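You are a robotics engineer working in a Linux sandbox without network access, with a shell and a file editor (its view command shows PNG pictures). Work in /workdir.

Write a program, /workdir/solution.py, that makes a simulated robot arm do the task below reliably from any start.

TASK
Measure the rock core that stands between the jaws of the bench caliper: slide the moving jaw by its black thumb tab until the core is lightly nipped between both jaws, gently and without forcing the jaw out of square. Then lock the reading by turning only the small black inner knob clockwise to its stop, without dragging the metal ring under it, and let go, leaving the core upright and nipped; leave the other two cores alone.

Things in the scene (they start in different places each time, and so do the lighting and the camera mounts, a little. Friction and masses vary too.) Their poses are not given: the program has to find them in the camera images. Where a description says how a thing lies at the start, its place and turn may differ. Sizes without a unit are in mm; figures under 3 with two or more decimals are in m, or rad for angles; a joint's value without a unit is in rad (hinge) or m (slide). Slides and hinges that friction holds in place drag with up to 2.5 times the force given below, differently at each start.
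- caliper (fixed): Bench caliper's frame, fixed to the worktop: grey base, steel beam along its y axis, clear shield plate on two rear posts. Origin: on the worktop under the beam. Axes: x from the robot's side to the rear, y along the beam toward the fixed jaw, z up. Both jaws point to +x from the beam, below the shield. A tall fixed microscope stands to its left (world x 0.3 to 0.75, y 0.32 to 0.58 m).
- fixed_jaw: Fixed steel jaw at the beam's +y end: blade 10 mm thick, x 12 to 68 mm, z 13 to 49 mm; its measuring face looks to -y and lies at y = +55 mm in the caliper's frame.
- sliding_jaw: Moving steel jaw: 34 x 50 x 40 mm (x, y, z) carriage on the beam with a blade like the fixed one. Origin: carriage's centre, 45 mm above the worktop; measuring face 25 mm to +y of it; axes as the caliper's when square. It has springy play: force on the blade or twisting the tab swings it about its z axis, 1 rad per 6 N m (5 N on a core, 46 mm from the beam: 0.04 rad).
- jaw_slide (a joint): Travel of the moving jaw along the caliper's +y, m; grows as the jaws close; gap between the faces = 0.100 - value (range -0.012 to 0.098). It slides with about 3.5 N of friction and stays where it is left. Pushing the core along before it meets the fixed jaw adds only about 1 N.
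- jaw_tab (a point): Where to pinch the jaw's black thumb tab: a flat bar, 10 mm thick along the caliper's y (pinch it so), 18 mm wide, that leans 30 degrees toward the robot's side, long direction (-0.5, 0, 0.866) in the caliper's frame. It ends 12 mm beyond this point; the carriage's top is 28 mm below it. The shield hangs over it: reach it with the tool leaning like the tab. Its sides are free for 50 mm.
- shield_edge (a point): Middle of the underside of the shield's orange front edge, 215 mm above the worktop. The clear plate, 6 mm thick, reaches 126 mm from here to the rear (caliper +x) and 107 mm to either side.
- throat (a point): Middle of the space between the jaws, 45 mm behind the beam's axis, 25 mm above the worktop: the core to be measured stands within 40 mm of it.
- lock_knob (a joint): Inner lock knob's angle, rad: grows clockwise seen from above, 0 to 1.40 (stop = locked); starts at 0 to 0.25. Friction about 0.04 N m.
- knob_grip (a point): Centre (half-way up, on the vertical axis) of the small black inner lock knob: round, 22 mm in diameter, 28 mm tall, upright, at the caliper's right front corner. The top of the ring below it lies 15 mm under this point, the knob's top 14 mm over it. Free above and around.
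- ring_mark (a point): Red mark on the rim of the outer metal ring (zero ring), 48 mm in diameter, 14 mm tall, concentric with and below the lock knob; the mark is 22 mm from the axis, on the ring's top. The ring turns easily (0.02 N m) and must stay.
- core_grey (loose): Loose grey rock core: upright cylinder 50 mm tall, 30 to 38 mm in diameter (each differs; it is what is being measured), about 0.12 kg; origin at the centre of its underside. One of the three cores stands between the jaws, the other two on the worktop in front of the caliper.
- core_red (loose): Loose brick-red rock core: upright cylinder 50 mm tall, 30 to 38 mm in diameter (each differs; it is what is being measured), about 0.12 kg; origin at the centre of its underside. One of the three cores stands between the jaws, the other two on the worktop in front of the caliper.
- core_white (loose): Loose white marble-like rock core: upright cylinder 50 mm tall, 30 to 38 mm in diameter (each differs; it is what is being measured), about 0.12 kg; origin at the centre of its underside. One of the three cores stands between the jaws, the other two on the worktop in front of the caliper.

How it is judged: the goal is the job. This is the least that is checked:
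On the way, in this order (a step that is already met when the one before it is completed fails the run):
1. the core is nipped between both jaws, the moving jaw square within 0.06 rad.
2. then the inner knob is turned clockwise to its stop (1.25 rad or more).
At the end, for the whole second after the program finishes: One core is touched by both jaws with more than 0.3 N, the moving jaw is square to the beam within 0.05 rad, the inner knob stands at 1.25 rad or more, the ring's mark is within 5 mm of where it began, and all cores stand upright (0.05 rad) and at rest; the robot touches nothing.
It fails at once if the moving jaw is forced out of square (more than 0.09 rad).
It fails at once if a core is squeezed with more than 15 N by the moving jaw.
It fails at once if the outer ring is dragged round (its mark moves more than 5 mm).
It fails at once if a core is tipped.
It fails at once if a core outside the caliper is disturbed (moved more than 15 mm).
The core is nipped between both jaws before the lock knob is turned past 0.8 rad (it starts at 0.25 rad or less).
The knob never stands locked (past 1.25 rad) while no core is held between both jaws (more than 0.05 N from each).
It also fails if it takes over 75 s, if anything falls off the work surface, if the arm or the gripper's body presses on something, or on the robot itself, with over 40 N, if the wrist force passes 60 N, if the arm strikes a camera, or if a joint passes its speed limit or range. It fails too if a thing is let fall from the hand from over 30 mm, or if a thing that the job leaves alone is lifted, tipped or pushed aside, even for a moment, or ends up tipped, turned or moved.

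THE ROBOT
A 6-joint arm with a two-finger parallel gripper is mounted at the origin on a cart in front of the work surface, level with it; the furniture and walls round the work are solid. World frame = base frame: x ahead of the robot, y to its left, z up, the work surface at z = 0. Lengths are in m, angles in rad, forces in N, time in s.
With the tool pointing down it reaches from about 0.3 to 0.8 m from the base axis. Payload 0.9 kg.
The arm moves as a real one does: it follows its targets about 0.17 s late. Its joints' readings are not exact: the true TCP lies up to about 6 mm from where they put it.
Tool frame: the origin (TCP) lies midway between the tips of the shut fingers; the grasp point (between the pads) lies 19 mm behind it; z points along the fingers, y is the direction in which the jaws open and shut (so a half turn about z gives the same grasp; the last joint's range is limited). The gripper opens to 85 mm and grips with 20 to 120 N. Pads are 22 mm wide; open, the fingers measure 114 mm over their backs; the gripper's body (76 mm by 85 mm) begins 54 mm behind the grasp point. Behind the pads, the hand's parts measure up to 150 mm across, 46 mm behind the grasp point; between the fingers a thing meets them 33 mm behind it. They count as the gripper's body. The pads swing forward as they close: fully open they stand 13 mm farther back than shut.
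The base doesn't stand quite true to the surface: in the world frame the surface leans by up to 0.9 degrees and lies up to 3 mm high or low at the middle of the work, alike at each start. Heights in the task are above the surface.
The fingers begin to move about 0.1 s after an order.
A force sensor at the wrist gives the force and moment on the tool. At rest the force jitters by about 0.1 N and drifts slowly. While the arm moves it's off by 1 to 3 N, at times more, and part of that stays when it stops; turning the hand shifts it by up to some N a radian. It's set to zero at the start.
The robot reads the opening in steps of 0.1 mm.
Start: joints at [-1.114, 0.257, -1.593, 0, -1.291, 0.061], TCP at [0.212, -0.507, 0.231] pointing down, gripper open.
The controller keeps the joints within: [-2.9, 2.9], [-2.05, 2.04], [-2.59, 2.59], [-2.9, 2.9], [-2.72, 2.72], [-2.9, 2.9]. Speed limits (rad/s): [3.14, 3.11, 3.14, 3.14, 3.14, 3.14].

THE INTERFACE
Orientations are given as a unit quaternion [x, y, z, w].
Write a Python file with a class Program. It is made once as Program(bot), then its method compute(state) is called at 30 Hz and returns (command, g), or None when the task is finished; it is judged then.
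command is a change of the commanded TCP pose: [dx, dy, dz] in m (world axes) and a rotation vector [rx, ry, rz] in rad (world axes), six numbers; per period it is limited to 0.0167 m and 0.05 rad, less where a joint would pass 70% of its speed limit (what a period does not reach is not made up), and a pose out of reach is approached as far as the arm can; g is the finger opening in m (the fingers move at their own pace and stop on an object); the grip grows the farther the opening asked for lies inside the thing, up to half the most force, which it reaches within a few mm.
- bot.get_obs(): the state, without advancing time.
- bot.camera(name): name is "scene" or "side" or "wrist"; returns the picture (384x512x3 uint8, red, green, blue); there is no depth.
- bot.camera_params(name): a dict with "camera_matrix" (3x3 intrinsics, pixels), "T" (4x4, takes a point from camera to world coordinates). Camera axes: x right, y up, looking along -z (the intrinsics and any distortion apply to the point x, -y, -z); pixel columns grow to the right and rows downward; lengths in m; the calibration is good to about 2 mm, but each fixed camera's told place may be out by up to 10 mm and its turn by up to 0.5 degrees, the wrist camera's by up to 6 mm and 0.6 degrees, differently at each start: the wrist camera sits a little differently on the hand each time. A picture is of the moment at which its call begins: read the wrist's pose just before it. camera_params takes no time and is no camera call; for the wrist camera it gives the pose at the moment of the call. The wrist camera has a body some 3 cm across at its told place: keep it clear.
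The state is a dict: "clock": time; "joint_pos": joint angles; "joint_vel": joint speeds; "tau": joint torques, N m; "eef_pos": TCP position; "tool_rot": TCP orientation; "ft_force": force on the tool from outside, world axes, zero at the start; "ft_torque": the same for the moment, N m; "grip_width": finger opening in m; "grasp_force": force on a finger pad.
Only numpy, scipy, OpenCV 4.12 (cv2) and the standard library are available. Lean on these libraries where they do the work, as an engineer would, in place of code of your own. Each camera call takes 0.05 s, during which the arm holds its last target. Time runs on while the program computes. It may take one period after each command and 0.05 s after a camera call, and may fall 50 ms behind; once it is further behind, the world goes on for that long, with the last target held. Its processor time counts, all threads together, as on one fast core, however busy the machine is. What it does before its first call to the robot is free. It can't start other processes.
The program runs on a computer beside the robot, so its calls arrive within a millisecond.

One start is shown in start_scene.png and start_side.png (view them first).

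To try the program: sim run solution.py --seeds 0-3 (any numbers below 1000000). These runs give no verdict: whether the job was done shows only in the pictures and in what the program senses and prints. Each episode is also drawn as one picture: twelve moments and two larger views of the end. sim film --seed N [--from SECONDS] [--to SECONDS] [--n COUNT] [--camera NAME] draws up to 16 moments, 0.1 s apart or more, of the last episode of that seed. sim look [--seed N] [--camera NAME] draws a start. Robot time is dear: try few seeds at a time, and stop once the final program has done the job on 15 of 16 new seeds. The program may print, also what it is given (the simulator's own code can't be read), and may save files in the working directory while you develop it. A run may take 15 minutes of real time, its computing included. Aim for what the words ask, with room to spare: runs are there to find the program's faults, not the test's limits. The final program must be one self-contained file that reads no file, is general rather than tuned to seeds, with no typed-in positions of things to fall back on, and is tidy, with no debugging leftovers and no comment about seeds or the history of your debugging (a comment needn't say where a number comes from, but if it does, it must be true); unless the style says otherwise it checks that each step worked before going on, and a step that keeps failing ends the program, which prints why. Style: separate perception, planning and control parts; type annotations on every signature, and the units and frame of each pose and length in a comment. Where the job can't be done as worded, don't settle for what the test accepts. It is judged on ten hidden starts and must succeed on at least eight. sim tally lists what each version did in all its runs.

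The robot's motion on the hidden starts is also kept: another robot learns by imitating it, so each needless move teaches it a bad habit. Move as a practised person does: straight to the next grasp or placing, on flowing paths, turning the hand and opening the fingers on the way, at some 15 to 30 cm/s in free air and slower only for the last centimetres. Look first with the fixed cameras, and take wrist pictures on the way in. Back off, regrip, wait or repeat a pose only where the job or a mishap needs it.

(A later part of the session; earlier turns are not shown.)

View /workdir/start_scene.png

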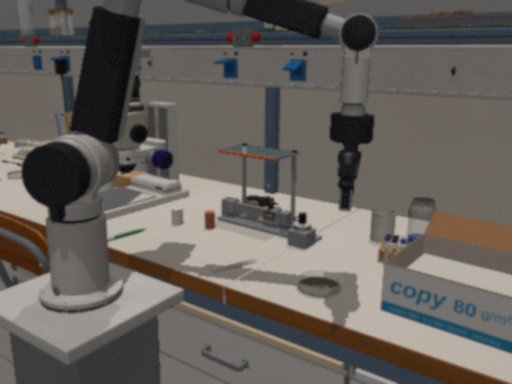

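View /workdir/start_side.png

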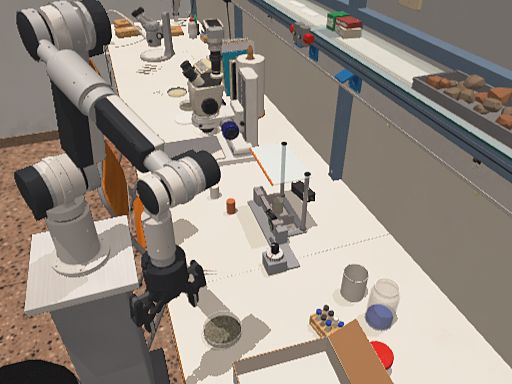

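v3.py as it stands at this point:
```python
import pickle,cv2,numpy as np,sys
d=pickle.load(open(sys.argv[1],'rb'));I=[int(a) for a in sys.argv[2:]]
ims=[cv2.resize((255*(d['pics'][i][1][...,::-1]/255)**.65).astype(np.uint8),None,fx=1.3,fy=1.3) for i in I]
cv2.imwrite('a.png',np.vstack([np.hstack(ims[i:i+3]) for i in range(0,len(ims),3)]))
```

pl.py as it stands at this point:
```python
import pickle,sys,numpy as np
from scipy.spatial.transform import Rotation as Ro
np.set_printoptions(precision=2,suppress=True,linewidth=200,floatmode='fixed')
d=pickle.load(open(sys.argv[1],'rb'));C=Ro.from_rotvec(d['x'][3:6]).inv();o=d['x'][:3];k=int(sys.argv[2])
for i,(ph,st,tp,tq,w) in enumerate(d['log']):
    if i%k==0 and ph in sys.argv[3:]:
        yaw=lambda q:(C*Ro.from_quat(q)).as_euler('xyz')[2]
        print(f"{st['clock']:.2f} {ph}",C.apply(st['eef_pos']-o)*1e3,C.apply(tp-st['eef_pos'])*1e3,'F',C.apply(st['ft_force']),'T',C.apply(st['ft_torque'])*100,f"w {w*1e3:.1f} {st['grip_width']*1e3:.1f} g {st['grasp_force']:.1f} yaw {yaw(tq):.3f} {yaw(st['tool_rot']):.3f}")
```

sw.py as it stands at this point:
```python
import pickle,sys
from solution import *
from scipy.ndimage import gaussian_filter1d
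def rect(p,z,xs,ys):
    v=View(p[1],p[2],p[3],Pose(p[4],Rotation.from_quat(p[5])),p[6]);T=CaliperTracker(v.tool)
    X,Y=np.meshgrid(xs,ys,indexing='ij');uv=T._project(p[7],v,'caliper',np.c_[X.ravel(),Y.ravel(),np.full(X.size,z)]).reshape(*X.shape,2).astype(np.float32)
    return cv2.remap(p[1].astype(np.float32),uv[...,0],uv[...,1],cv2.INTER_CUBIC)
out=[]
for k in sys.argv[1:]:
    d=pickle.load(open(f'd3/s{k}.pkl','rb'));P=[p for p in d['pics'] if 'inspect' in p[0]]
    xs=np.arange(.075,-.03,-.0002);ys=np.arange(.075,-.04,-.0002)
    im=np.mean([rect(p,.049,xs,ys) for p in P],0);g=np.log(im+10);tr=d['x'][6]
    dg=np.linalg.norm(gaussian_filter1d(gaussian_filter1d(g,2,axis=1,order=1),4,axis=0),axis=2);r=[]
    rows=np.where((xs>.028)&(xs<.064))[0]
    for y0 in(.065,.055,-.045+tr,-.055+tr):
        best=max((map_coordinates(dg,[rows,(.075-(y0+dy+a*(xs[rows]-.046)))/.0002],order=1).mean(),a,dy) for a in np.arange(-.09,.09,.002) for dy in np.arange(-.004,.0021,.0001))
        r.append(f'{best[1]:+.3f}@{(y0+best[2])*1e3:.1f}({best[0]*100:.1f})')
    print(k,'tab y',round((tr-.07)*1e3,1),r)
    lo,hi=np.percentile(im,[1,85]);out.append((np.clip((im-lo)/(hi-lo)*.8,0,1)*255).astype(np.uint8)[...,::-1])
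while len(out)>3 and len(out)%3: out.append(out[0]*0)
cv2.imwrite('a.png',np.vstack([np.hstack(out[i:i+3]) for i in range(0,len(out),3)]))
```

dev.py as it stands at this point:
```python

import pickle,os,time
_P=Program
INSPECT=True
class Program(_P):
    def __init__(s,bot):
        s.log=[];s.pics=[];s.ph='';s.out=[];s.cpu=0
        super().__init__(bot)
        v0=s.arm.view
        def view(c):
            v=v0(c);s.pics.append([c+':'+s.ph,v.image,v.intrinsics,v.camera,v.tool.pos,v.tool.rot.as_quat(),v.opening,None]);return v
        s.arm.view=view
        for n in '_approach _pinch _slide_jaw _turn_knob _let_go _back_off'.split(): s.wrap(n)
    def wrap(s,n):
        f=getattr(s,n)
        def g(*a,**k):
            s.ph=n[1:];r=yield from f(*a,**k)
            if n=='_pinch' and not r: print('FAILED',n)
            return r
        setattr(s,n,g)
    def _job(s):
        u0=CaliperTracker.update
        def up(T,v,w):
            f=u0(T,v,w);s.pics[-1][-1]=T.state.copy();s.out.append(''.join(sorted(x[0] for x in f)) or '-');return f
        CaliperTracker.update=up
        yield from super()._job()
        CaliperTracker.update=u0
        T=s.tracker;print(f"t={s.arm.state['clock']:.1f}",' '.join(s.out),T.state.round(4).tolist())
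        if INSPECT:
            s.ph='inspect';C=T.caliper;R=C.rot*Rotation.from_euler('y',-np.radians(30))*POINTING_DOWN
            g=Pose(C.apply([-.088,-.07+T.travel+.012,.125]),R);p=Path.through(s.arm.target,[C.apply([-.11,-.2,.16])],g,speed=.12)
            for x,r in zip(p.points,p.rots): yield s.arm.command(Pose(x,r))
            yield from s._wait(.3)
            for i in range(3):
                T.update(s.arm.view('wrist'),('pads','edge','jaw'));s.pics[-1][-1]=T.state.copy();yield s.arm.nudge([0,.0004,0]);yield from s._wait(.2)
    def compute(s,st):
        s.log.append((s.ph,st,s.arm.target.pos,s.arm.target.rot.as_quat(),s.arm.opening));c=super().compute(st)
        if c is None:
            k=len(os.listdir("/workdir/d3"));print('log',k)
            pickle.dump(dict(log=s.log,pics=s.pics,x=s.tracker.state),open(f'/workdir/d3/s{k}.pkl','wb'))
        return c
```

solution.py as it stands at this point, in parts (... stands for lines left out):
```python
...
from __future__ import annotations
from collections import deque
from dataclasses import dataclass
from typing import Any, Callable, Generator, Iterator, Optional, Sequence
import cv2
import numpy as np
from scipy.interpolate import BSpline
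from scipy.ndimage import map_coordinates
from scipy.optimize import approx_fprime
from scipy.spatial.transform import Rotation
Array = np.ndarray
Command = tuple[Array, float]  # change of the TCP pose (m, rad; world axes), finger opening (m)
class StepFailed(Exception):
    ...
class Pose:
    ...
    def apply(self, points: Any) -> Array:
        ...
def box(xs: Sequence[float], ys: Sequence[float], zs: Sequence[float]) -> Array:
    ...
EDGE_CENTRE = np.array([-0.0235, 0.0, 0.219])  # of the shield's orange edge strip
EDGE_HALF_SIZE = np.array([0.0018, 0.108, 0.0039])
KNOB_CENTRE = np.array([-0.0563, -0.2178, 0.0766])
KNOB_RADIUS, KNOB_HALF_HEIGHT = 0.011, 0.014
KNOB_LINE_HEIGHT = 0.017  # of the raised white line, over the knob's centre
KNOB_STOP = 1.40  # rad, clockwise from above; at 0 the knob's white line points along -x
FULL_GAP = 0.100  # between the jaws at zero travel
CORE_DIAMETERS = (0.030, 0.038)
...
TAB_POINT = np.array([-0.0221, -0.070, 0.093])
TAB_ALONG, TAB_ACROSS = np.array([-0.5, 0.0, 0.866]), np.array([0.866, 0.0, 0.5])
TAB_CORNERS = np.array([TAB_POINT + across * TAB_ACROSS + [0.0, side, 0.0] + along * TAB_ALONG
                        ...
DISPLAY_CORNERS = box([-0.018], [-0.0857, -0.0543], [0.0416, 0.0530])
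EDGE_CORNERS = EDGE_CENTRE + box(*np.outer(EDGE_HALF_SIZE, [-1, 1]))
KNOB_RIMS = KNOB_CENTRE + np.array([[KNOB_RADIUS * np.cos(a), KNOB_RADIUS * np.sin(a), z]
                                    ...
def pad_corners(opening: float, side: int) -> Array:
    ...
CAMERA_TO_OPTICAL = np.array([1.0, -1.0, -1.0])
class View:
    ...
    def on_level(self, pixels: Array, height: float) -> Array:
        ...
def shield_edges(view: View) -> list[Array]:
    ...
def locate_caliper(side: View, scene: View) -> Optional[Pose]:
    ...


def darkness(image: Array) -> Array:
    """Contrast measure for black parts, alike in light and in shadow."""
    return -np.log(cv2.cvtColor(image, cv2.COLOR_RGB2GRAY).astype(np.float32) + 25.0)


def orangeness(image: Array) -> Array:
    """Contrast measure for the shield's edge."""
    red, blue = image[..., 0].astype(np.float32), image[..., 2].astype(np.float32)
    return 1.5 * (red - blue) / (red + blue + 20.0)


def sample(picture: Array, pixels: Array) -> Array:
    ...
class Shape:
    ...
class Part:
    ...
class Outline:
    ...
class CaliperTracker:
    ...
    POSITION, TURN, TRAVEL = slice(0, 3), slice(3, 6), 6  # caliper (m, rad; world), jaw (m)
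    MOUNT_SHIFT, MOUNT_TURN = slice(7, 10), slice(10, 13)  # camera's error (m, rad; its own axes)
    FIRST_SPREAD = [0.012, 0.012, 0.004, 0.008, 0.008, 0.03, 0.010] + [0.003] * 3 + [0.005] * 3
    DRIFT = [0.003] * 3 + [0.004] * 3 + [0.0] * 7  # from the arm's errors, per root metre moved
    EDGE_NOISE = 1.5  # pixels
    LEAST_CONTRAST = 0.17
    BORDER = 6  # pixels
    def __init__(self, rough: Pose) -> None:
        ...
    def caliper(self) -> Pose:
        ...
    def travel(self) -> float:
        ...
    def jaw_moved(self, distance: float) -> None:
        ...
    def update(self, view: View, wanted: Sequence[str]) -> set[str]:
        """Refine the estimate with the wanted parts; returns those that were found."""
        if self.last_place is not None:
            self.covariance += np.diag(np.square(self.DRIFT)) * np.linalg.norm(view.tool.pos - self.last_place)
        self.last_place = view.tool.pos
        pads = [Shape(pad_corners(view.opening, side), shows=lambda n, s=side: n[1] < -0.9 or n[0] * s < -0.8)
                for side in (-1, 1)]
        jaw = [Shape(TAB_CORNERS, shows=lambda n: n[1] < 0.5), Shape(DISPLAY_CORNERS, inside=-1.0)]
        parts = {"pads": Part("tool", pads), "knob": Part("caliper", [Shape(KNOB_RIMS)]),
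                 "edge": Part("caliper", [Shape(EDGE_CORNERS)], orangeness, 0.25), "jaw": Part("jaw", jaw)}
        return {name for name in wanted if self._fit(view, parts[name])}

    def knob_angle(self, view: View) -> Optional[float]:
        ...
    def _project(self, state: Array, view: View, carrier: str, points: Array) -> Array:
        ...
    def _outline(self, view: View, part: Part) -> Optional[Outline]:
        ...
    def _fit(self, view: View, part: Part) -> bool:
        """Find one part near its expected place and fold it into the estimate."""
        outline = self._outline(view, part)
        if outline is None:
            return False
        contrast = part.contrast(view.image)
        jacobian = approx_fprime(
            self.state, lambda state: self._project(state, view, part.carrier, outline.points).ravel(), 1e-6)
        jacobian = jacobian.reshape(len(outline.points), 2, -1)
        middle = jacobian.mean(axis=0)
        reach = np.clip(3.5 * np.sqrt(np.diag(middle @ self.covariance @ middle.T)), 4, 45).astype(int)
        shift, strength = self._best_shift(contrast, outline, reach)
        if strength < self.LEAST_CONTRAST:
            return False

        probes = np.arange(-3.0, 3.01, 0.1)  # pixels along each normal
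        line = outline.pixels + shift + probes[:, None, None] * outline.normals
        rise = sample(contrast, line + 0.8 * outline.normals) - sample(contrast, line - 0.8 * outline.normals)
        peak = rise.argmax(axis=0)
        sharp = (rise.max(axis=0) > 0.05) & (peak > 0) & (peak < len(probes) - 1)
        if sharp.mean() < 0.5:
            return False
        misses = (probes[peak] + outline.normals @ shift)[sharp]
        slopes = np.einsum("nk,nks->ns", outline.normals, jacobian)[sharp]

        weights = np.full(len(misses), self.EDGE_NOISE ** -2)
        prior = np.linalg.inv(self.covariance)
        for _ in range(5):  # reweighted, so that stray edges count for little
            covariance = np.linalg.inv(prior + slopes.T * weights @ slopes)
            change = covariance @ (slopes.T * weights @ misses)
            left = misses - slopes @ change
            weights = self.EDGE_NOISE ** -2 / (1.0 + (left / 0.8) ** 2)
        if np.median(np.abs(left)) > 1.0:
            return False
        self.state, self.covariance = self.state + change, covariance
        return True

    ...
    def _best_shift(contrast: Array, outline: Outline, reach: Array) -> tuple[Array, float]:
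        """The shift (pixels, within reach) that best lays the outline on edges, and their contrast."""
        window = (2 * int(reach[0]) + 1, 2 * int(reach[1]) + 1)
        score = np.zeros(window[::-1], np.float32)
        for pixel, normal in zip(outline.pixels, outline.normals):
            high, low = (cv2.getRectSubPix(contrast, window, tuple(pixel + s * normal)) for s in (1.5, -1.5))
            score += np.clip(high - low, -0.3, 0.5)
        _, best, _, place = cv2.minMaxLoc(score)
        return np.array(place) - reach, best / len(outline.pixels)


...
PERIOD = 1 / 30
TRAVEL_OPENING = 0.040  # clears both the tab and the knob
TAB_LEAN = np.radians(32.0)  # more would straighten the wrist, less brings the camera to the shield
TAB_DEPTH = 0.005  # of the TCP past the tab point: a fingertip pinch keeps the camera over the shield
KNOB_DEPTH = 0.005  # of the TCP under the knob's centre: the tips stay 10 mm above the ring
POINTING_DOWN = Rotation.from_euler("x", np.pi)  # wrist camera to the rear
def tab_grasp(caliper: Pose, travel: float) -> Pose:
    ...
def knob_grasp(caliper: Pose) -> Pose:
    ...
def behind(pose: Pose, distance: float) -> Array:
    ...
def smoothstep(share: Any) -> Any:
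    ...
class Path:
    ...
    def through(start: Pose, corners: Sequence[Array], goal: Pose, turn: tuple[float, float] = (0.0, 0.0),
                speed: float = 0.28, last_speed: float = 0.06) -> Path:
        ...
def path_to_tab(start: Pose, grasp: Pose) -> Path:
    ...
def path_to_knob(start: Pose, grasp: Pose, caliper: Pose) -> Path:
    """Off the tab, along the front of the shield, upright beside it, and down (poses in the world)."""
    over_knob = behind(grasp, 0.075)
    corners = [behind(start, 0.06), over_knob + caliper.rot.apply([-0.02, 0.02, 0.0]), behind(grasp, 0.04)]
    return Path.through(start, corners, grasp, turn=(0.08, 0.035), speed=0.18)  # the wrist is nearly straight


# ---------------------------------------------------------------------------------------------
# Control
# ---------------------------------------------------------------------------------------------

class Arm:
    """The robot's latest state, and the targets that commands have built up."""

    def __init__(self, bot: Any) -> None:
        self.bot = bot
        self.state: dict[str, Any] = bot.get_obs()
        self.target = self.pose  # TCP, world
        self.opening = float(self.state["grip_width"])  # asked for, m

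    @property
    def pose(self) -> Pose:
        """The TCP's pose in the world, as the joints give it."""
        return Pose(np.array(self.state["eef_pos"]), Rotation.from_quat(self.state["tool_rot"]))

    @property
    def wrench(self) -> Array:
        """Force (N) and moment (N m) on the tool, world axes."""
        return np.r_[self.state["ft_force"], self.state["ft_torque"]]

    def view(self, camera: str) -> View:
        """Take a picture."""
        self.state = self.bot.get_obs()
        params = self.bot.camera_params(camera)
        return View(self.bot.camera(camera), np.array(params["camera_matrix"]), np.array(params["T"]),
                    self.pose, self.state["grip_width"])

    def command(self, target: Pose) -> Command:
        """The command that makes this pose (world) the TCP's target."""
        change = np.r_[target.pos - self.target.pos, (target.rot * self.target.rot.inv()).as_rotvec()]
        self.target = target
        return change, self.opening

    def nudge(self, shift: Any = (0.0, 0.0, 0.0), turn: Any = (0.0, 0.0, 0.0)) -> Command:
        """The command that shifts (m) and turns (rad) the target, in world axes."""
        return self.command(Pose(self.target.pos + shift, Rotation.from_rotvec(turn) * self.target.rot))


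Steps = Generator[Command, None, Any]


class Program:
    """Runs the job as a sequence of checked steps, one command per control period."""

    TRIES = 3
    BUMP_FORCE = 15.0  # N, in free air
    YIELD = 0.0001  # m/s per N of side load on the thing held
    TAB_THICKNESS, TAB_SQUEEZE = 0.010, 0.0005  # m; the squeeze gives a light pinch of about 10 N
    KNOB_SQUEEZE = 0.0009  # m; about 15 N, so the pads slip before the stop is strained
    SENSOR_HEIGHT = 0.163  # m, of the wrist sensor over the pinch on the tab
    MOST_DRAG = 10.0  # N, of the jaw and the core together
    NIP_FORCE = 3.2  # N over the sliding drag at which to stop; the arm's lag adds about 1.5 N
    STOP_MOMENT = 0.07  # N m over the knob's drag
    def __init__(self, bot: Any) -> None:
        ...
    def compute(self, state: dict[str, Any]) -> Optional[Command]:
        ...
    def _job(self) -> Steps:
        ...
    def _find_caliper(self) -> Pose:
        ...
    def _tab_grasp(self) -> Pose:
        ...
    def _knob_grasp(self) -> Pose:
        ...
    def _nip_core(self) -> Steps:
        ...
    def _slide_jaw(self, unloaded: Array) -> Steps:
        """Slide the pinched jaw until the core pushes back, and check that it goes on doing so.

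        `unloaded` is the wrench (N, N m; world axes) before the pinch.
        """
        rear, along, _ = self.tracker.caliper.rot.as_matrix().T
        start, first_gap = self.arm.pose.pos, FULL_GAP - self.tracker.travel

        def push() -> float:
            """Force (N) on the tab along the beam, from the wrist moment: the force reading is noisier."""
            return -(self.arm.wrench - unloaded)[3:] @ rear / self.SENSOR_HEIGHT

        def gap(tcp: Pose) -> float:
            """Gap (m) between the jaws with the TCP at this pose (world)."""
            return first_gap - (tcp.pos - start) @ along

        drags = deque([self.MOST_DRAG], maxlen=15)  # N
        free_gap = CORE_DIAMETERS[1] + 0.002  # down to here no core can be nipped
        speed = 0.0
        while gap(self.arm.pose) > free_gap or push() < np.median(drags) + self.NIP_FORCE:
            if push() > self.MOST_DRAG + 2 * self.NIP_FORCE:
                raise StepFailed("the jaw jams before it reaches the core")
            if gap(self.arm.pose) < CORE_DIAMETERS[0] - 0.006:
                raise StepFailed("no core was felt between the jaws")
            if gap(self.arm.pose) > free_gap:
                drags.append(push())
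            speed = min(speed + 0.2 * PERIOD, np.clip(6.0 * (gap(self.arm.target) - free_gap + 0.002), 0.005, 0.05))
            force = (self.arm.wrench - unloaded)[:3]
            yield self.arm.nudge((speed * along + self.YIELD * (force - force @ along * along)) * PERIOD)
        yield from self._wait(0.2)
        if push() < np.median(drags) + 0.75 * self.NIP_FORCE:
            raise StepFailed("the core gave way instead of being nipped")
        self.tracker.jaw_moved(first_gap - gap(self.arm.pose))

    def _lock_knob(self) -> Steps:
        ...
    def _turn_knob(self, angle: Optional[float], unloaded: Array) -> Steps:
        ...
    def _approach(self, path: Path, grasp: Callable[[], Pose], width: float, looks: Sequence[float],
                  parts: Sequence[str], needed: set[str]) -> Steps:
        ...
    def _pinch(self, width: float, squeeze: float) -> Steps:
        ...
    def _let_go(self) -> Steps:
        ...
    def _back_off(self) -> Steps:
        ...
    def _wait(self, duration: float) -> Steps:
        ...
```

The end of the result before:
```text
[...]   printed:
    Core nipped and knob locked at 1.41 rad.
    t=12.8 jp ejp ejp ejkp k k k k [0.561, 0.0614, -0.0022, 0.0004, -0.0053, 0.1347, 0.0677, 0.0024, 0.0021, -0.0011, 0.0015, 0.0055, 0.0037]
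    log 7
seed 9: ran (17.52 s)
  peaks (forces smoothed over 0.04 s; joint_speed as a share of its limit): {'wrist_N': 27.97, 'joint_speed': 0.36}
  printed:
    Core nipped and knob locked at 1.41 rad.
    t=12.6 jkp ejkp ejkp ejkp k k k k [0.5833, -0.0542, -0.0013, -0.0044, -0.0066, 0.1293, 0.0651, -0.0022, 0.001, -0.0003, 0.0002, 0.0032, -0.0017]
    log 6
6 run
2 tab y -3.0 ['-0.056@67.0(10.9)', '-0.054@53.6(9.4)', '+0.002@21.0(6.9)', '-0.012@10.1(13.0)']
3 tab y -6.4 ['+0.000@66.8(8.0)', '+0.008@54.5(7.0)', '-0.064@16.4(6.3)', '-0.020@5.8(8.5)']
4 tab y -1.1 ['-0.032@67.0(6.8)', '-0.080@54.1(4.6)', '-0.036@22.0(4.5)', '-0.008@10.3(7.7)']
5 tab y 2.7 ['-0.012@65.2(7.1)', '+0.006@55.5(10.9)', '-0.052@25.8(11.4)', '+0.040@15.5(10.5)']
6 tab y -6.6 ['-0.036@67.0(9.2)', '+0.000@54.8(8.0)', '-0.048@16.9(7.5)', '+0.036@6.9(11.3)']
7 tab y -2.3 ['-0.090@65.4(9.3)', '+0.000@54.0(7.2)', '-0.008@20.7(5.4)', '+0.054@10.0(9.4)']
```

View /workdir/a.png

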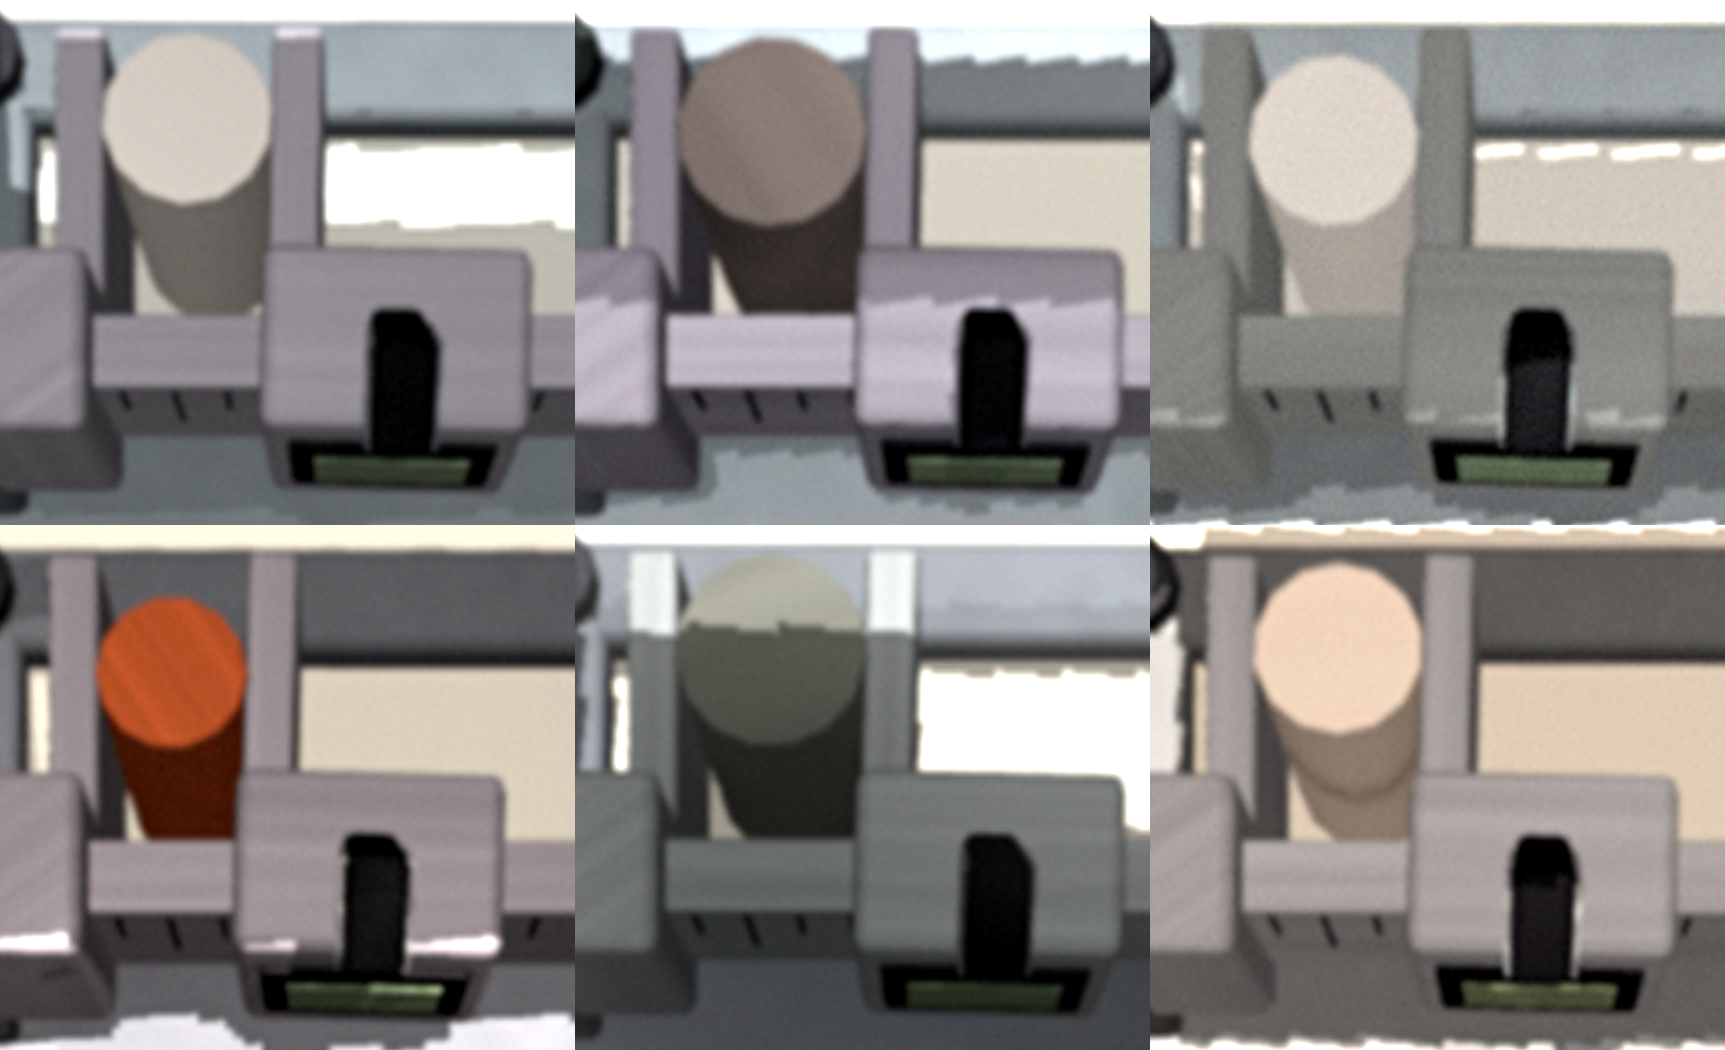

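```bash
cd /workdir; cat > sw2.py <<'E'
import sys
A=sys.argv[1:];sys.argv=sys.argv[:1]
exec(open('sw.py').read().split('out=[]')[0])
def slope(P,z,x0,ya,yb,w=.0025):
    xs=np.arange(x0+w,x0-w,-.00005);ys=np.linspace(ya,yb,60)
    g=np.log(np.mean([rect(p,z,xs,ys) for p in P],0).mean(2)+10);dg=abs(gaussian_filter1d(g,8,axis=0,order=1));ym=ys.mean()
    return max((np.sqrt(map_coordinates(dg,[(xs[0]-(x0+dx-a*(ys-ym)))/.00005,np.arange(60)],order=1,mode='nearest')).mean(),a) for a in np.arange(-.07,.07,.001) for dx in np.arange(-.0015,.0015,.00005))[1]
for k in A:
    d=pickle.load(open(f'd3/s{k}.pkl','rb'));P=[p for p in d['pics'] if 'inspect' in p[0]];L=d['log'];msg=''
    if P:
        y=d['x'][6]-.07;msg=f"rear {slope(P,.065,.017,y-.021,y+.021):+.3f} disp {slope(P,.0416,-.018,y-.014,y+.014,.002):+.3f} base {slope(P,.01,-.0,y-.1,y-.03,.012) if 0 else 0}"
    C=Rotation.from_rotvec(d['x'][3:6]).inv();ph=[l[0] for l in L];F=C.apply([l[1]['ft_force'] for l in L]);Tq=C.apply([l[1]['ft_torque'] for l in L])
    i=[j for j in range(len(L)) if ph[j]=='slide_jaw'];t=[j for j in range(len(L)) if ph[j]=='turn_knob'];i0=ph.index('pinch');t0=[j for j in range(t[0]) if ph[j]=='approach'][-1]
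    push=-(Tq[i,0]-Tq[i0,0])/.163;Fs=F[i]-F[i0];Ft=F[t]-F[t0];n=lambda f:f[np.linalg.norm(f,axis=1).argmax()].round(0)
    print(k,msg,f'drag {np.median(push):.1f} end {push[-1]:.1f} max {push.max():.1f} gap {(0.1-d["x"][6])*1e3:.1f}','slide',n(Fs),np.linalg.norm(Fs,axis=1).argmax(),'turn',n(Ft),f'Tz {np.median(Tq[t,2]-Tq[t0,2]):.2f} {Tq[t[-1]:t[-1]+4,2].max()-Tq[t0,2]:.2f} grip',round(L[i[5]][1]['grasp_force']),round(L[t[5]][1]['grasp_force']))
E
python3 sw2.py 1 2 3 4 5 6 7; python3 v3.py d3/s7.pkl 2 3 4 5 6 7;  python3 pl.py d3/s7.pkl 2 pinch slide_jaw | head -24
```

View /workdir/a.png

```text
1 rear -0.016 disp +0.041 base 0 drag 8.3 end 12.5 max 12.5 gap 30.4 slide [-10.  -4.   7.] 8 turn [-2. 13. 16.] Tz 0.06 0.32 grip 12 16
2 rear -0.027 disp -0.032 base 0 drag 5.2 end 9.7 max 9.7 gap 33.0 slide [-20.  -4.  20.] 11 turn [-1. 10. 11.] Tz 0.14 0.34 grip 13 16
3 rear -0.024 disp -0.018 base 0 drag 5.8 end 10.0 max 10.0 gap 36.4 slide [-19.  -5.  22.] 15 turn [-7.  2. 11.] Tz 0.04 0.26 grip 14 15
4 rear -0.038 disp -0.030 base 0 drag 9.3 end 13.4 max 13.4 gap 31.1 slide [-7. -8. 10.] 10 turn [-5. -4.  8.] Tz 0.08 0.30 grip 12 15
5 rear -0.036 disp -0.036 base 0 drag 8.8 end 12.8 max 12.8 gap 27.3 slide [  1. -12.   3.] 158 turn [-2. 10. 12.] Tz 0.01 0.24 grip 12 16
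6 rear -0.007 disp -0.007 base 0 drag 6.4 end 10.7 max 10.7 gap 36.6 slide [-21.  -5.  20.] 10 turn [ 1. 16. 19.] Tz 0.07 0.36 grip 13 16
7 rear -0.029 disp -0.027 base 0 drag 4.8 end 9.1 max 9.1 gap 32.3 slide [-20.  -4.  23.] 13 turn [-2. 13. 16.] Tz 0.07 0.30 grip 13 16
3.63 pinch [-21.84 -69.51  91.20] [ 0.74  0.26 -0.99] F [1.91 0.22 0.56] T [ 0.55 34.05 -2.52] w 16.0 18.0 g 0.0 yaw 0.005 0.005
3.70 pinch [-21.42 -69.54  91.06] [ 0.32  0.29 -0.85] F [ 2.42 -0.05  0.46] T [ 1.33 33.57 -3.20] w 14.0 17.1 g 0.0 yaw 0.005 0.005
3.77 pinch [-21.15 -69.56  91.13] [ 0.05  0.31 -0.93] F [ 2.24 -0.06  0.40] T [ 0.93 33.94 -2.58] w 12.0 15.1 g 0.0 yaw 0.005 0.005
3.83 pinch [-21.02 -69.57  91.16] [-0.08  0.32 -0.96] F [2.52 0.18 0.60] T [ 1.34 33.74 -2.74] w 10.0 13.1 g 0.0 yaw 0.005 0.005
3.90 pinch [-20.98 -69.44  91.14] [-0.12  0.19 -0.93] F [1.36 2.54 2.16] T [38.32 32.59 22.05] w 9.5 11.1 g 1.2 yaw 0.005 0.005
3.97 pinch [-20.92 -69.23  91.16] [-0.19 -0.02 -0.96] F [-0.79  2.70  4.77] T [29.80 42.29 19.90] w 9.5 9.7 g 11.1 yaw 0.005 0.005
4.03 slide_jaw [-20.92 -69.22  91.16] [-0.21  0.64 -0.93] F [-1.02  2.51  5.00] T [27.47 43.66 18.52] w 9.5 9.7 g 11.5 yaw 0.005 0.005
4.10 slide_jaw [-20.90 -69.14  91.17] [-0.26  2.11 -0.90] F [-1.36  1.49  4.94] T [ 9.95 46.16  7.19] w 9.5 9.7 g 11.7 yaw 0.005 0.005
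4.17 slide_jaw [-20.71 -68.76  91.24] [-0.49  4.17 -0.93] F [-4.01 -2.44  5.20] T [-52.99  87.84 -32.61] w 9.5 9.7 g 13.2 yaw 0.005 0.002
4.23 slide_jaw [-20.47 -68.00  91.34] [-0.80  6.64 -0.99] F [-7.13 -3.48  4.81] T [-75.26 137.26 -47.54] w 9.5 9.7 g 13.9 yaw 0.005 0.002
4.30 slide_jaw [-20.25 -66.23  91.30] [-1.11  8.20 -0.91] F [-10.29  -3.56  10.82] T [-72.07 141.44 -45.39] w 9.5 9.7 g 14.7 yaw 0.005 0.001
4.37 slide_jaw [-19.86 -63.84  91.21] [-1.60  9.14 -0.72] F [-16.28  -2.86  20.41] T [-69.63 129.08 -43.45] w 9.5 9.7 g 16.2 yaw 0.005 0.001
4.43 slide_jaw [-19.61 -60.93  91.17] [-2.00  9.56 -0.54] F [-17.47  -4.07  23.18] T [-68.46 128.50 -43.46] w 9.5 9.7 g 16.7 yaw 0.005 0.001
4.50 slide_jaw [-19.69 -57.69  91.17] [-2.07  9.66 -0.38] F [-14.84  -4.00  19.63] T [-69.84 118.38 -43.70] w 9.5 9.7 g 16.2 yaw 0.005 0.001
4.57 slide_jaw [-19.78 -54.36  91.16] [-2.11  9.66 -0.24] F [-12.12  -3.58  16.60] T [-70.98 104.20 -43.96] w 9.5 9.7 g 15.8 yaw 0.005 0.001
4.63 slide_jaw [-19.86 -50.99  91.16] [-2.15  9.62 -0.12] F [-9.37 -3.37 13.59] T [-71.19  91.73 -44.11] w 9.5 9.7 g 15.4 yaw 0.005 0.001
4.70 slide_jaw [-19.93 -47.61  91.14] [-2.17  9.58 -0.01] F [-7.11 -2.68 10.47] T [-71.71  78.87 -45.76] w 9.5 9.7 g 15.0 yaw 0.005 0.001
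4.77 slide_jaw [-19.99 -44.24  91.13] [-2.19  9.54  0.07] F [-5.06 -3.37  7.65] T [-72.78  67.86 -45.32] w 9.5 9.7 g 14.7 yaw 0.005 0.001
4.83 slide_jaw [-20.04 -40.87  91.12] [-2.21  9.50  0.13] F [-2.58 -2.95  6.24] T [-73.92  57.34 -46.20] w 9.5 9.7 g 14.4 yaw 0.005 0.001
4.90 slide_jaw [-20.07 -37.50  91.12] [-2.22  9.46  0.19] F [-1.15 -3.55  4.45] T [-74.36  48.81 -45.21] w 9.5 9.7 g 14.2 yaw 0.005 0.001
4.97 slide_jaw [-20.10 -34.13  91.11] [-2.24  9.42  0.23] F [-0.80 -3.70  2.84] T [-74.56  40.38 -46.17] w 9.5 9.7 g 14.0 yaw 0.005 0.001
5.03 slide_jaw [-20.12 -30.76  91.09] [-2.26  9.39  0.26] F [ 0.83 -3.85  1.32] T [-75.09  33.73 -45.87] w 9.5 9.7 g 13.8 yaw 0.005 0.001
5.10 slide_jaw [-20.13 -27.41  91.08] [-2.27  9.38  0.29] F [ 1.61 -4.51 -0.17] T [-88.04  29.07 -56.45] w 9.5 9.7 g 14.4 yaw 0.005 0.001
5.17 slide_jaw [-20.14 -24.06  91.07] [-2.29  9.36  0.31] F [ 3.20 -4.27 -1.27] T [-77.39  21.04 -48.65] w 9.5 9.7 g 13.8 yaw 0.005 0.001
```

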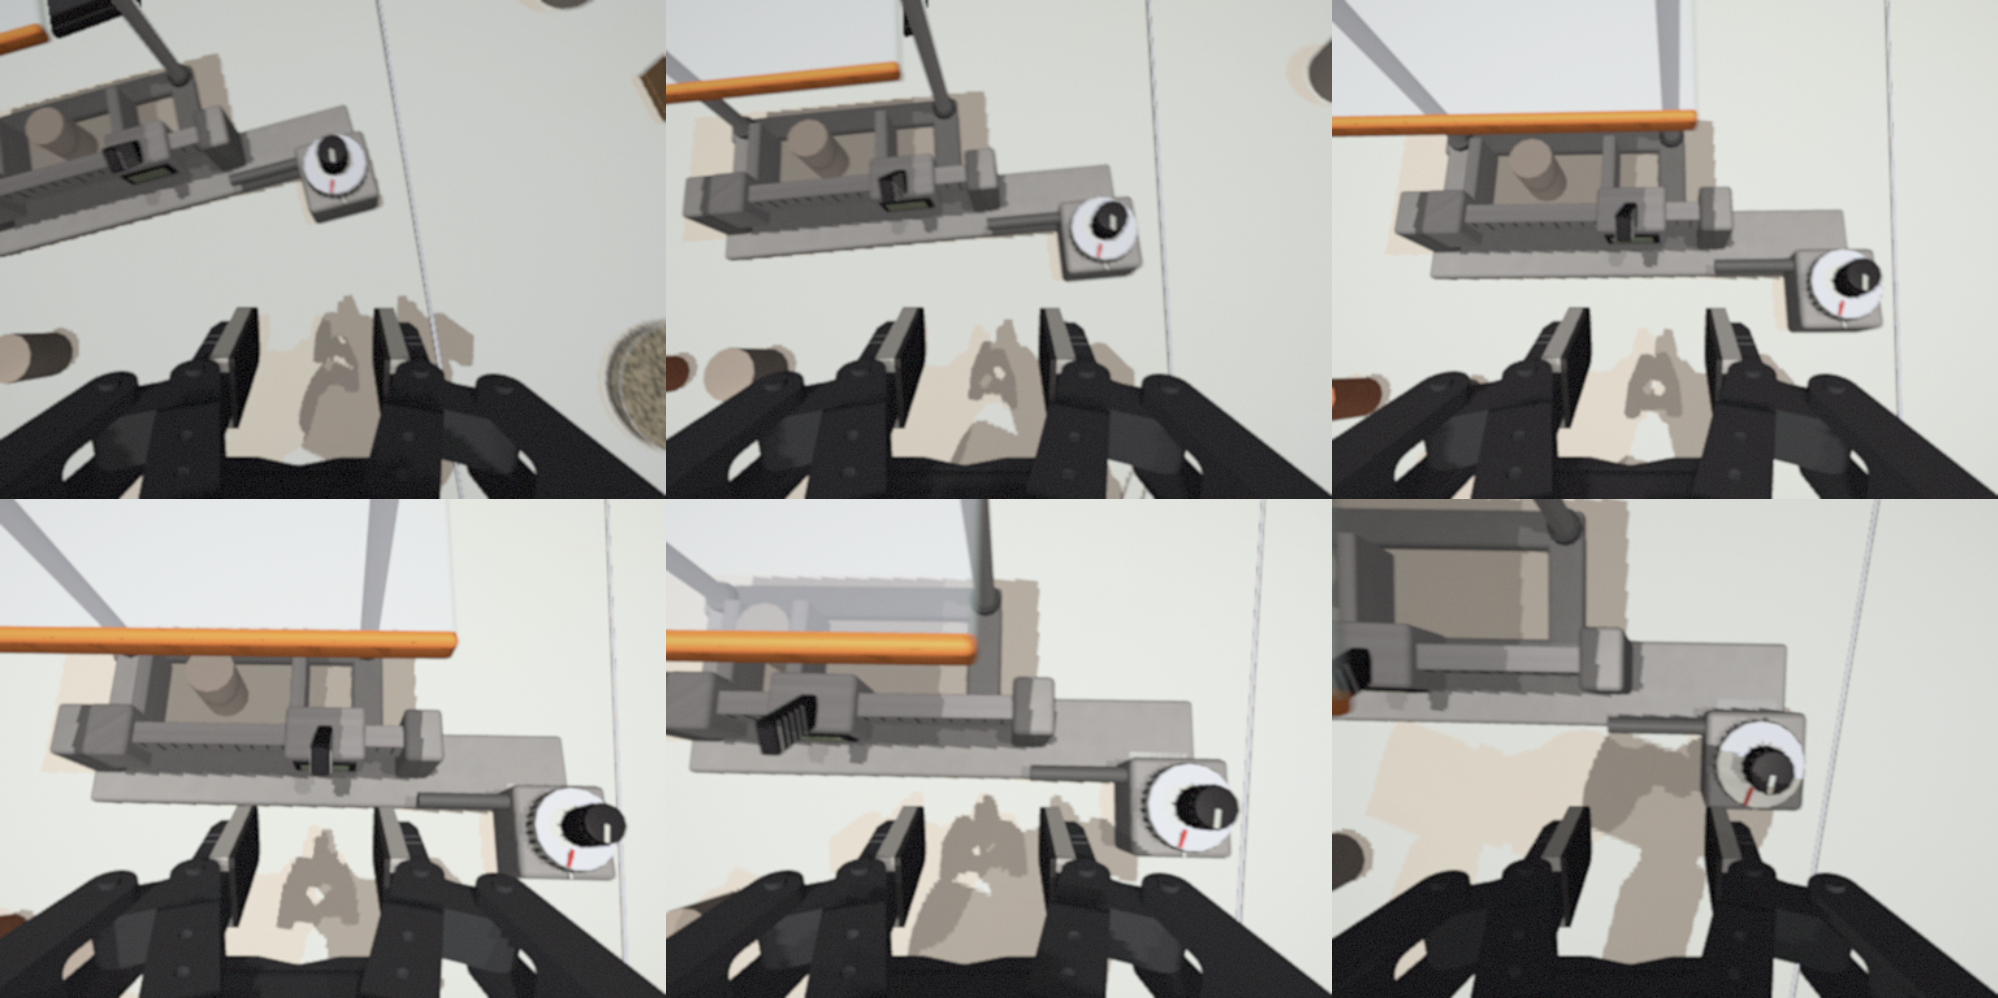

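```bash
cd /workdir; cat > rp.py <<'E'
import pickle,sys,re
src=open('solution.py').read()
src=src.replace("        if strength < self","        LOG.append(f'[sh{shift.tolist()}/{reach.tolist()} c{strength:.2f}')\n        if strength < self").replace("        if sharp.mean() <","        LOG[-1]+=f' s{sharp.mean():.2f}'\n        if sharp.mean() <").replace("        if np.median(np.abs(left))","        LOG[-1]+=f' r{np.median(np.abs(left)):.2f}]'\n        if np.median(np.abs(left))")
LOG=[];exec(src)
def V(p): return View(p[1],p[2],p[3],Pose(p[4],Rotation.from_quat(p[5])),p[6])
if __name__=='__main__':
  for k in sys.argv[1:]:
    d=pickle.load(open(f'd3/s{k}.pkl','rb'));P=[p for p in d['pics'] if 'inspect' not in p[0]];T=CaliperTracker(locate_caliper(V(P[0]),V(P[1])));print(k,(d['x'][:6]-T.state[:6]).round(3))
    for i,p in enumerate(P[2:]):
        o=''
        for n in(('pads','knob','edge','jaw') if i<4 else('knob',)):
            LOG.clear();f=T.update(V(p),(n,));o+=f' {n[0].upper() if f else n}'+''.join(LOG).replace(', ',',')
        print(o)
E
python3 rp.py 7 6 5
```

```text
7 [ 0.005  0.02  -0.002 -0.001 -0.005 -0.002]
 P[sh[-5,5]/[24,25] c0.48 s0.97 r0.53] knob[sh[-21,1]/[44,45] c0.48 s1.00 r1.31] edge J[sh[-20,2]/[45,41] c0.36 s1.00 r0.33]
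 P[sh[-1,0]/[4,4] c0.48 s0.97 r0.47] knob[sh[-10,1]/[30,13] c0.49 s0.91 r1.25] E[sh[-20,3]/[45,11] c0.47 s1.00 r0.91] J[sh[0,-1]/[4,4] c0.37 s0.98 r0.28]
 P[sh[-1,0]/[4,4] c0.48 s0.96 r0.45] knob[sh[6,1]/[8,7] c0.50 s1.00 r1.52] E[sh[4,0]/[7,6] c0.49 s1.00 r0.28] J[sh[0,-1]/[4,4] c0.24 s0.80 r0.44]
 P[sh[0,-2]/[4,4] c0.45 s0.97 r0.57] K[sh[6,1]/[9,6] c0.50 s1.00 r0.59] E[sh[1,0]/[8,6] c0.50 s1.00 r0.38] J[sh[-2,0]/[4,4] c0.30 s0.79 r0.39]
 K[sh[3,2]/[4,4] c0.50 s0.97 r0.50]
 K[sh[2,1]/[4,4] c0.49 s1.00 r0.60]
 K[sh[1,1]/[4,4] c0.49 s1.00 r0.62]
 K[sh[1,1]/[4,4] c0.50 s1.00 r0.41]
6 [ 0.007 -0.006 -0.001 -0.008 -0.006  0.009]
 P[sh[7,2]/[24,25] c0.49 s1.00 r0.47] K[sh[2,-11]/[44,45] c0.47 s1.00 r0.91] edge J[sh[-6,3]/[32,17] c0.32 s1.00 r0.31]
 P[sh[1,0]/[4,4] c0.49 s1.00 r0.43] K[sh[2,0]/[4,4] c0.49 s1.00 r0.82] E[sh[-4,2]/[12,8] c0.36 s1.00 r0.54] J[sh[1,-1]/[4,4] c0.28 s0.93 r0.21]
 P[sh[1,0]/[4,4] c0.47 s0.97 r0.47] K[sh[2,1]/[4,4] c0.50 s1.00 r0.74] E[sh[0,0]/[7,4] c0.41 s1.00 r0.31] J[sh[0,0]/[4,4] c0.23 s0.78 r0.39]
 P[sh[0,3]/[4,4] c0.43 s0.91 r0.45] K[sh[2,1]/[4,4] c0.50 s1.00 r0.44] E[sh[2,1]/[7,4] c0.42 s1.00 r0.38] J[sh[0,0]/[4,4] c0.27 s0.76 r0.30]
 K[sh[2,2]/[4,4] c0.50 s1.00 r0.43]
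 K[sh[-1,1]/[4,4] c0.49 s1.00 r0.58]
 K[sh[-1,1]/[4,4] c0.49 s1.00 r0.70]
 K[sh[1,1]/[4,4] c0.49 s1.00 r0.48]
5 [ 0.018  0.005 -0.004 -0.004 -0.004 -0.003]
 P[sh[4,-10]/[24,25] c0.48 s0.97 r0.53] K[sh[-11,-13]/[45,45] c0.50 s1.00 r0.78] edge J[sh[1,-2]/[34,16] c0.39 s0.98 r0.26]
 P[sh[-1,0]/[4,4] c0.49 s0.99 r0.41] K[sh[0,-1]/[4,4] c0.50 s1.00 r0.54] E[sh[-5,1]/[13,8] c0.50 s1.00 r0.76] J[sh[0,0]/[4,4] c0.39 s1.00 r0.36]
 P[sh[-1,0]/[4,4] c0.49 s0.99 r0.41] K[sh[1,-1]/[4,4] c0.50 s1.00 r0.74] E[sh[1,0]/[6,4] c0.50 s1.00 r0.61] J[sh[0,-1]/[4,4] c0.28 s0.82 r0.37]
 P[sh[-1,0]/[4,4] c0.46 s0.97 r0.48] K[sh[1,0]/[4,4] c0.49 s0.97 r0.52] E[sh[2,0]/[7,4] c0.50 s1.00 r0.22] J[sh[-1,0]/[4,4] c0.32 s0.89 r0.50]
 K[sh[1,1]/[4,4] c0.50 s1.00 r0.34]
 K[sh[0,2]/[4,4] c0.49 s1.00 r0.38]
 K[sh[0,1]/[4,4] c0.50 s1.00 r0.55]
 K[sh[0,2]/[4,4] c0.49 s1.00 r0.45]
```

```bash
cd /workdir; python3 - <<'E'
s=open('p1.py').read()
s=s.replace('score += np.clip(high - low, -0.3, 0.5)','score += np.tanh(high - low)')
s=s.replace('''def orangeness''','''def blackness(image: Array) -> Array:
    """Contrast measure for the knob: linear, so that blur doesn't shift its edge against the bright ring."""
    return cv2.cvtColor(image, cv2.COLOR_RGB2GRAY).astype(np.float32) / -80.0


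def orangeness''')
s=s.replace('Part("caliper", [Shape(KNOB_RIMS)])','Part("caliper", [Shape(KNOB_RIMS)], blackness)').replace('np.abs(left)) > 1.0','np.abs(left)) > 1.3')
open('p1.py','w').write(s)
s=open('p3.py').read()
s=s.replace("    NIP_FORCE = 3.2  # N over the sliding drag at which to stop; the arm's lag adds about 1.5 N\n","    NIP_FORCE = 4.2  # N over the drag at which to stop, were there no drag; the arm's lag adds about 1 N\n")
s=s.replace('''        drags = deque([self.MOST_DRAG], maxlen=15)  # N
''','''        def nip_share() -> float:
            """The push beyond the drag as a share of the wanted nip, which is less where drag swings the jaw too."""
            drag = np.median(drags)
            return (push() - drag) / (self.NIP_FORCE - 0.23 * drag)

        drags = deque([self.MOST_DRAG], maxlen=15)  # N
''')
s=s.replace('push() < np.median(drags) + self.NIP_FORCE:','nip_share() < 1.0:').replace('push() < np.median(drags) + 0.75 * self.NIP_FORCE:','nip_share() < 0.75:')
s=s.replace('self.MOST_DRAG + 2 * self.NIP_FORCE','self.MOST_DRAG + 1.5 * self.NIP_FORCE').replace('CORE_DIAMETERS[0] - 0.006','CORE_DIAMETERS[0] - 0.008').replace('speed + 0.2 * PERIOD','speed + 0.05 * PERIOD')
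open('p3.py','w').write(s)
s=open('dev.py').read()
s=s.replace("R=C.rot*Rotation.from_euler('y',-np.radians(30))*POINTING_DOWN","R=C.rot*Rotation.from_euler('y',-np.radians(28))*POINTING_DOWN*Rotation.from_euler('z',.2)").replace('T.travel+.012,.125','T.travel+.012,.13')
open('dev.py','w').write(s)
E
cat p1.py p2.py p3.py > solution.py; cat solution.py dev.py > exp.py; python3 rp.py 1 2 3 4 5 6 7
```

```text
1 [ 0.004 -0.005 -0.003 -0.006 -0.009  0.01 ]
 P[sh[3,10]/[24,25] c0.86 s0.99 r0.52] K[sh[2,-7]/[45,45] c0.80 s1.00 r0.45] edge J[sh[-3,2]/[34,16] c0.44 s0.96 r0.36]
 P[sh[0,0]/[4,4] c0.86 s0.99 r0.50] K[sh[1,-1]/[4,4] c0.77 s1.00 r0.44] E[sh[-5,2]/[12,8] c0.65 s1.00 r0.49] J[sh[0,0]/[4,4] c0.35 s0.85 r0.73]
 P[sh[0,0]/[4,4] c0.86 s0.99 r0.52] K[sh[1,0]/[4,4] c0.81 s0.97 r0.81] E[sh[2,-1]/[6,4] c0.61 s1.00 r0.40] J[sh[0,0]/[4,4] c0.30 s0.75 r0.49]
 P[sh[0,0]/[4,4] c0.83 s0.99 r0.51] K[sh[1,0]/[4,4] c0.89 s1.00 r0.61] E[sh[3,1]/[7,4] c0.64 s1.00 r0.53] J[sh[-1,0]/[4,4] c0.41 s0.85 r0.80]
 K[sh[3,1]/[4,4] c0.83 s0.97 r0.52]
 K[sh[1,1]/[4,4] c0.67 s0.94 r0.61]
 K[sh[0,1]/[4,4] c0.76 s0.97 r0.52]
 K[sh[1,1]/[4,4] c0.81 s0.94 r0.52]
2 [-0.007 -0.01  -0.002 -0.007 -0.002  0.006]
 P[sh[5,6]/[24,25] c0.77 s1.00 r0.50] K[sh[12,4]/[45,45] c0.82 s1.00 r0.52] edge J[sh[6,1]/[34,16] c0.47 s0.98 r0.33]
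 P[sh[0,0]/[4,4] c0.85 s0.99 r0.48] K[sh[1,0]/[4,4] c0.88 s1.00 r0.45] E[sh[-2,1]/[12,9] c0.67 s1.00 r0.54] J[sh[0,0]/[4,4] c0.44 s0.94 r0.20]
 P[sh[0,0]/[4,4] c0.84 s0.99 r0.54] K[sh[1,0]/[4,4] c0.90 s1.00 r0.43] E[sh[0,0]/[6,4] c0.67 s1.00 r0.36] J[sh[0,0]/[4,4] c0.36 s0.82 r0.57]
 P[sh[0,-2]/[4,4] c0.79 s0.99 r0.58] K[sh[1,0]/[4,4] c0.90 s1.00 r0.56] E[sh[1,0]/[7,4] c0.66 s1.00 r0.30] J[sh[0,0]/[4,4] c0.43 s0.92 r0.52]
 K[sh[0,1]/[4,4] c0.88 s1.00 r0.69]
 K[sh[-1,2]/[4,4] c0.85 s1.00 r0.49]
 K[sh[-1,1]/[4,4] c0.83 s1.00 r0.53]
 K[sh[0,1]/[4,4] c0.77 s1.00 r0.70]
3 [ 0.016  0.011 -0.001 -0.004 -0.003  0.002]
 P[sh[1,-4]/[24,25] c0.56 s0.96 r0.45] K[sh[-18,-8]/[44,45] c0.86 s1.00 r0.51] edge J[sh[-8,2]/[33,16] c0.48 s1.00 r0.36]
 P[sh[0,0]/[4,4] c0.75 s0.96 r0.46] K[sh[1,-1]/[4,4] c0.88 s1.00 r0.47] E[sh[-3,1]/[13,8] c0.63 s1.00 r0.68] J[sh[0,-1]/[4,4] c0.46 s0.98 r0.36]
 P[sh[0,0]/[4,4] c0.75 s0.96 r0.43] K[sh[1,-1]/[4,4] c0.93 s1.00 r0.37] E[sh[1,0]/[6,4] c0.60 s1.00 r0.50] J[sh[0,0]/[4,4] c0.34 s0.89 r0.30]
 P[sh[0,0]/[4,4] c0.68 s0.88 r0.48] K[sh[1,0]/[4,4] c0.91 s1.00 r0.49] E[sh[1,0]/[6,4] c0.57 s1.00 r0.23] J[sh[-1,0]/[4,4] c0.35 s0.84 r0.61]
 K[sh[1,1]/[4,4] c0.91 s1.00 r0.46]
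 K[sh[0,1]/[4,4] c0.90 s1.00 r0.43]
 K[sh[0,1]/[4,4] c0.85 s1.00 r0.40]
 K[sh[1,0]/[4,4] c0.70 s1.00 r0.53]
4 [ 0.018  0.008 -0.002 -0.001 -0.002  0.017]
 P[sh[-3,3]/[24,25] c0.79 s0.97 r0.47] K[sh[-14,-17]/[45,45] c0.90 s1.00 r0.20] edge J[sh[-1,1]/[35,15] c0.37 s0.98 r0.32]
 P[sh[0,0]/[4,4] c0.81 s0.97 r0.41] K[sh[0,-1]/[4,4] c0.92 s1.00 r0.26] E[sh[-4,1]/[13,8] c0.65 s1.00 r0.68] J[sh[0,0]/[4,4] c0.39 s0.98 r0.25]
 P[sh[0,0]/[4,4] c0.81 s0.96 r0.38] K[sh[0,-1]/[4,4] c0.93 s1.00 r0.46] E[sh[2,0]/[6,4] c0.63 s1.00 r0.29] J[sh[0,0]/[4,4] c0.26 s0.82 r0.31]
 P[sh[0,-3]/[4,4] c0.75 s0.95 r0.35] K[sh[0,0]/[4,4] c0.91 s1.00 r0.50] E[sh[1,0]/[6,4] c0.66 s1.00 r0.31] J[sh[-1,0]/[4,4] c0.34 s0.88 r0.47]
 K[sh[0,1]/[4,4] c0.90 s0.97 r0.38]
 K[sh[1,1]/[4,4] c0.87 s0.97 r0.26]
 K[sh[1,1]/[4,4] c0.69 s1.00 r0.42]
 K[sh[2,-1]/[4,4] c0.50 s0.97 r0.74]
5 [ 0.018  0.005 -0.004 -0.004 -0.004 -0.003]
 P[sh[4,-9]/[24,25] c0.82 s0.97 r0.51] K[sh[-10,-13]/[45,45] c0.93 s1.00 r0.40] edge J[sh[1,-2]/[34,15] c0.45 s1.00 r0.36]
 P[sh[0,0]/[4,4] c0.86 s0.99 r0.45] K[sh[0,-1]/[4,4] c0.92 s1.00 r0.38] E[sh[-4,2]/[12,8] c0.65 s1.00 r0.68] J[sh[0,0]/[4,4] c0.49 s1.00 r0.34]
 P[sh[0,0]/[4,4] c0.86 s0.99 r0.37] K[sh[1,-1]/[4,4] c0.93 s1.00 r0.48] E[sh[1,1]/[6,4] c0.62 s1.00 r0.60] J[sh[0,-1]/[4,4] c0.32 s0.84 r0.40]
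 P[sh[0,0]/[4,4] c0.82 s0.97 r0.46] K[sh[1,0]/[4,4] c0.92 s0.98 r0.58] E[sh[1,1]/[6,4] c0.67 s1.00 r0.29] J[sh[-1,0]/[4,4] c0.40 s0.89 r0.50]
 K[sh[1,1]/[4,4] c0.93 s1.00 r0.55]
 K[sh[1,1]/[4,4] c0.90 s1.00 r0.50]
 K[sh[0,1]/[4,4] c0.81 s0.91 r0.42]
 K[sh[0,0]/[4,4] c0.76 s1.00 r0.61]
6 [ 0.007 -0.006 -0.001 -0.008 -0.006  0.009]
 P[sh[6,2]/[24,25] c0.69 s0.99 r0.44] K[sh[2,-11]/[44,45] c0.65 s1.00 r0.62] edge J[sh[-5,3]/[33,17] c0.31 s1.00 r0.30]
 P[sh[0,0]/[4,4] c0.72 s1.00 r0.38] K[sh[1,0]/[4,4] c0.74 s0.97 r0.53] E[sh[-3,3]/[12,8] c0.35 s1.00 r0.60] J[sh[0,0]/[4,4] c0.27 s0.89 r0.28]
 P[sh[0,0]/[4,4] c0.72 s0.99 r0.48] K[sh[1,1]/[4,4] c0.81 s1.00 r0.41] E[sh[0,0]/[6,4] c0.39 s1.00 r0.47] J[sh[0,0]/[4,4] c0.22 s0.75 r0.31]
 P[sh[0,-2]/[4,4] c0.63 s0.92 r0.48] K[sh[2,1]/[4,4] c0.87 s1.00 r0.50] E[sh[2,1]/[7,4] c0.43 s1.00 r0.42] J[sh[0,0]/[4,4] c0.30 s0.76 r0.29]
 K[sh[1,2]/[4,4] c0.84 s1.00 r0.55]
 K[sh[-1,1]/[4,4] c0.79 s1.00 r0.61]
 K[sh[-1,0]/[4,4] c0.81 s1.00 r0.55]
 K[sh[1,0]/[4,4] c0.62 s1.00 r0.54]
7 [ 0.005  0.02  -0.002 -0.001 -0.005 -0.002]
 P[sh[-4,6]/[24,25] c0.79 s0.97 r0.53] K[sh[-21,1]/[44,45] c0.78 s1.00 r0.60] edge J[sh[-1,1]/[33,16] c0.41 s0.98 r0.44]
 P[sh[0,0]/[4,4] c0.83 s0.97 r0.53] K[sh[0,-1]/[4,4] c0.87 s1.00 r0.54] E[sh[-7,0]/[13,8] c0.59 s1.00 r0.89] J[sh[0,-1]/[4,4] c0.41 s0.98 r0.37]
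 P[sh[0,0]/[4,4] c0.83 s0.97 r0.48] K[sh[1,-1]/[4,4] c0.92 s1.00 r0.46] E[sh[2,1]/[6,4] c0.58 s1.00 r0.41] J[sh[0,0]/[4,4] c0.29 s0.82 r0.49]
 P[sh[0,-2]/[4,4] c0.79 s0.97 r0.55] K[sh[2,0]/[4,4] c0.94 s1.00 r0.45] E[sh[2,0]/[7,4] c0.62 s1.00 r0.49] J[sh[-1,0]/[4,4] c0.35 s0.86 r0.41]
 K[sh[2,2]/[4,4] c0.92 s1.00 r0.50]
 K[sh[1,1]/[4,4] c0.84 s1.00 r0.54]
 K[sh[0,1]/[4,4] c0.75 s1.00 r0.51]
 K[sh[1,1]/[4,4] c0.78 s0.94 r0.44]
```

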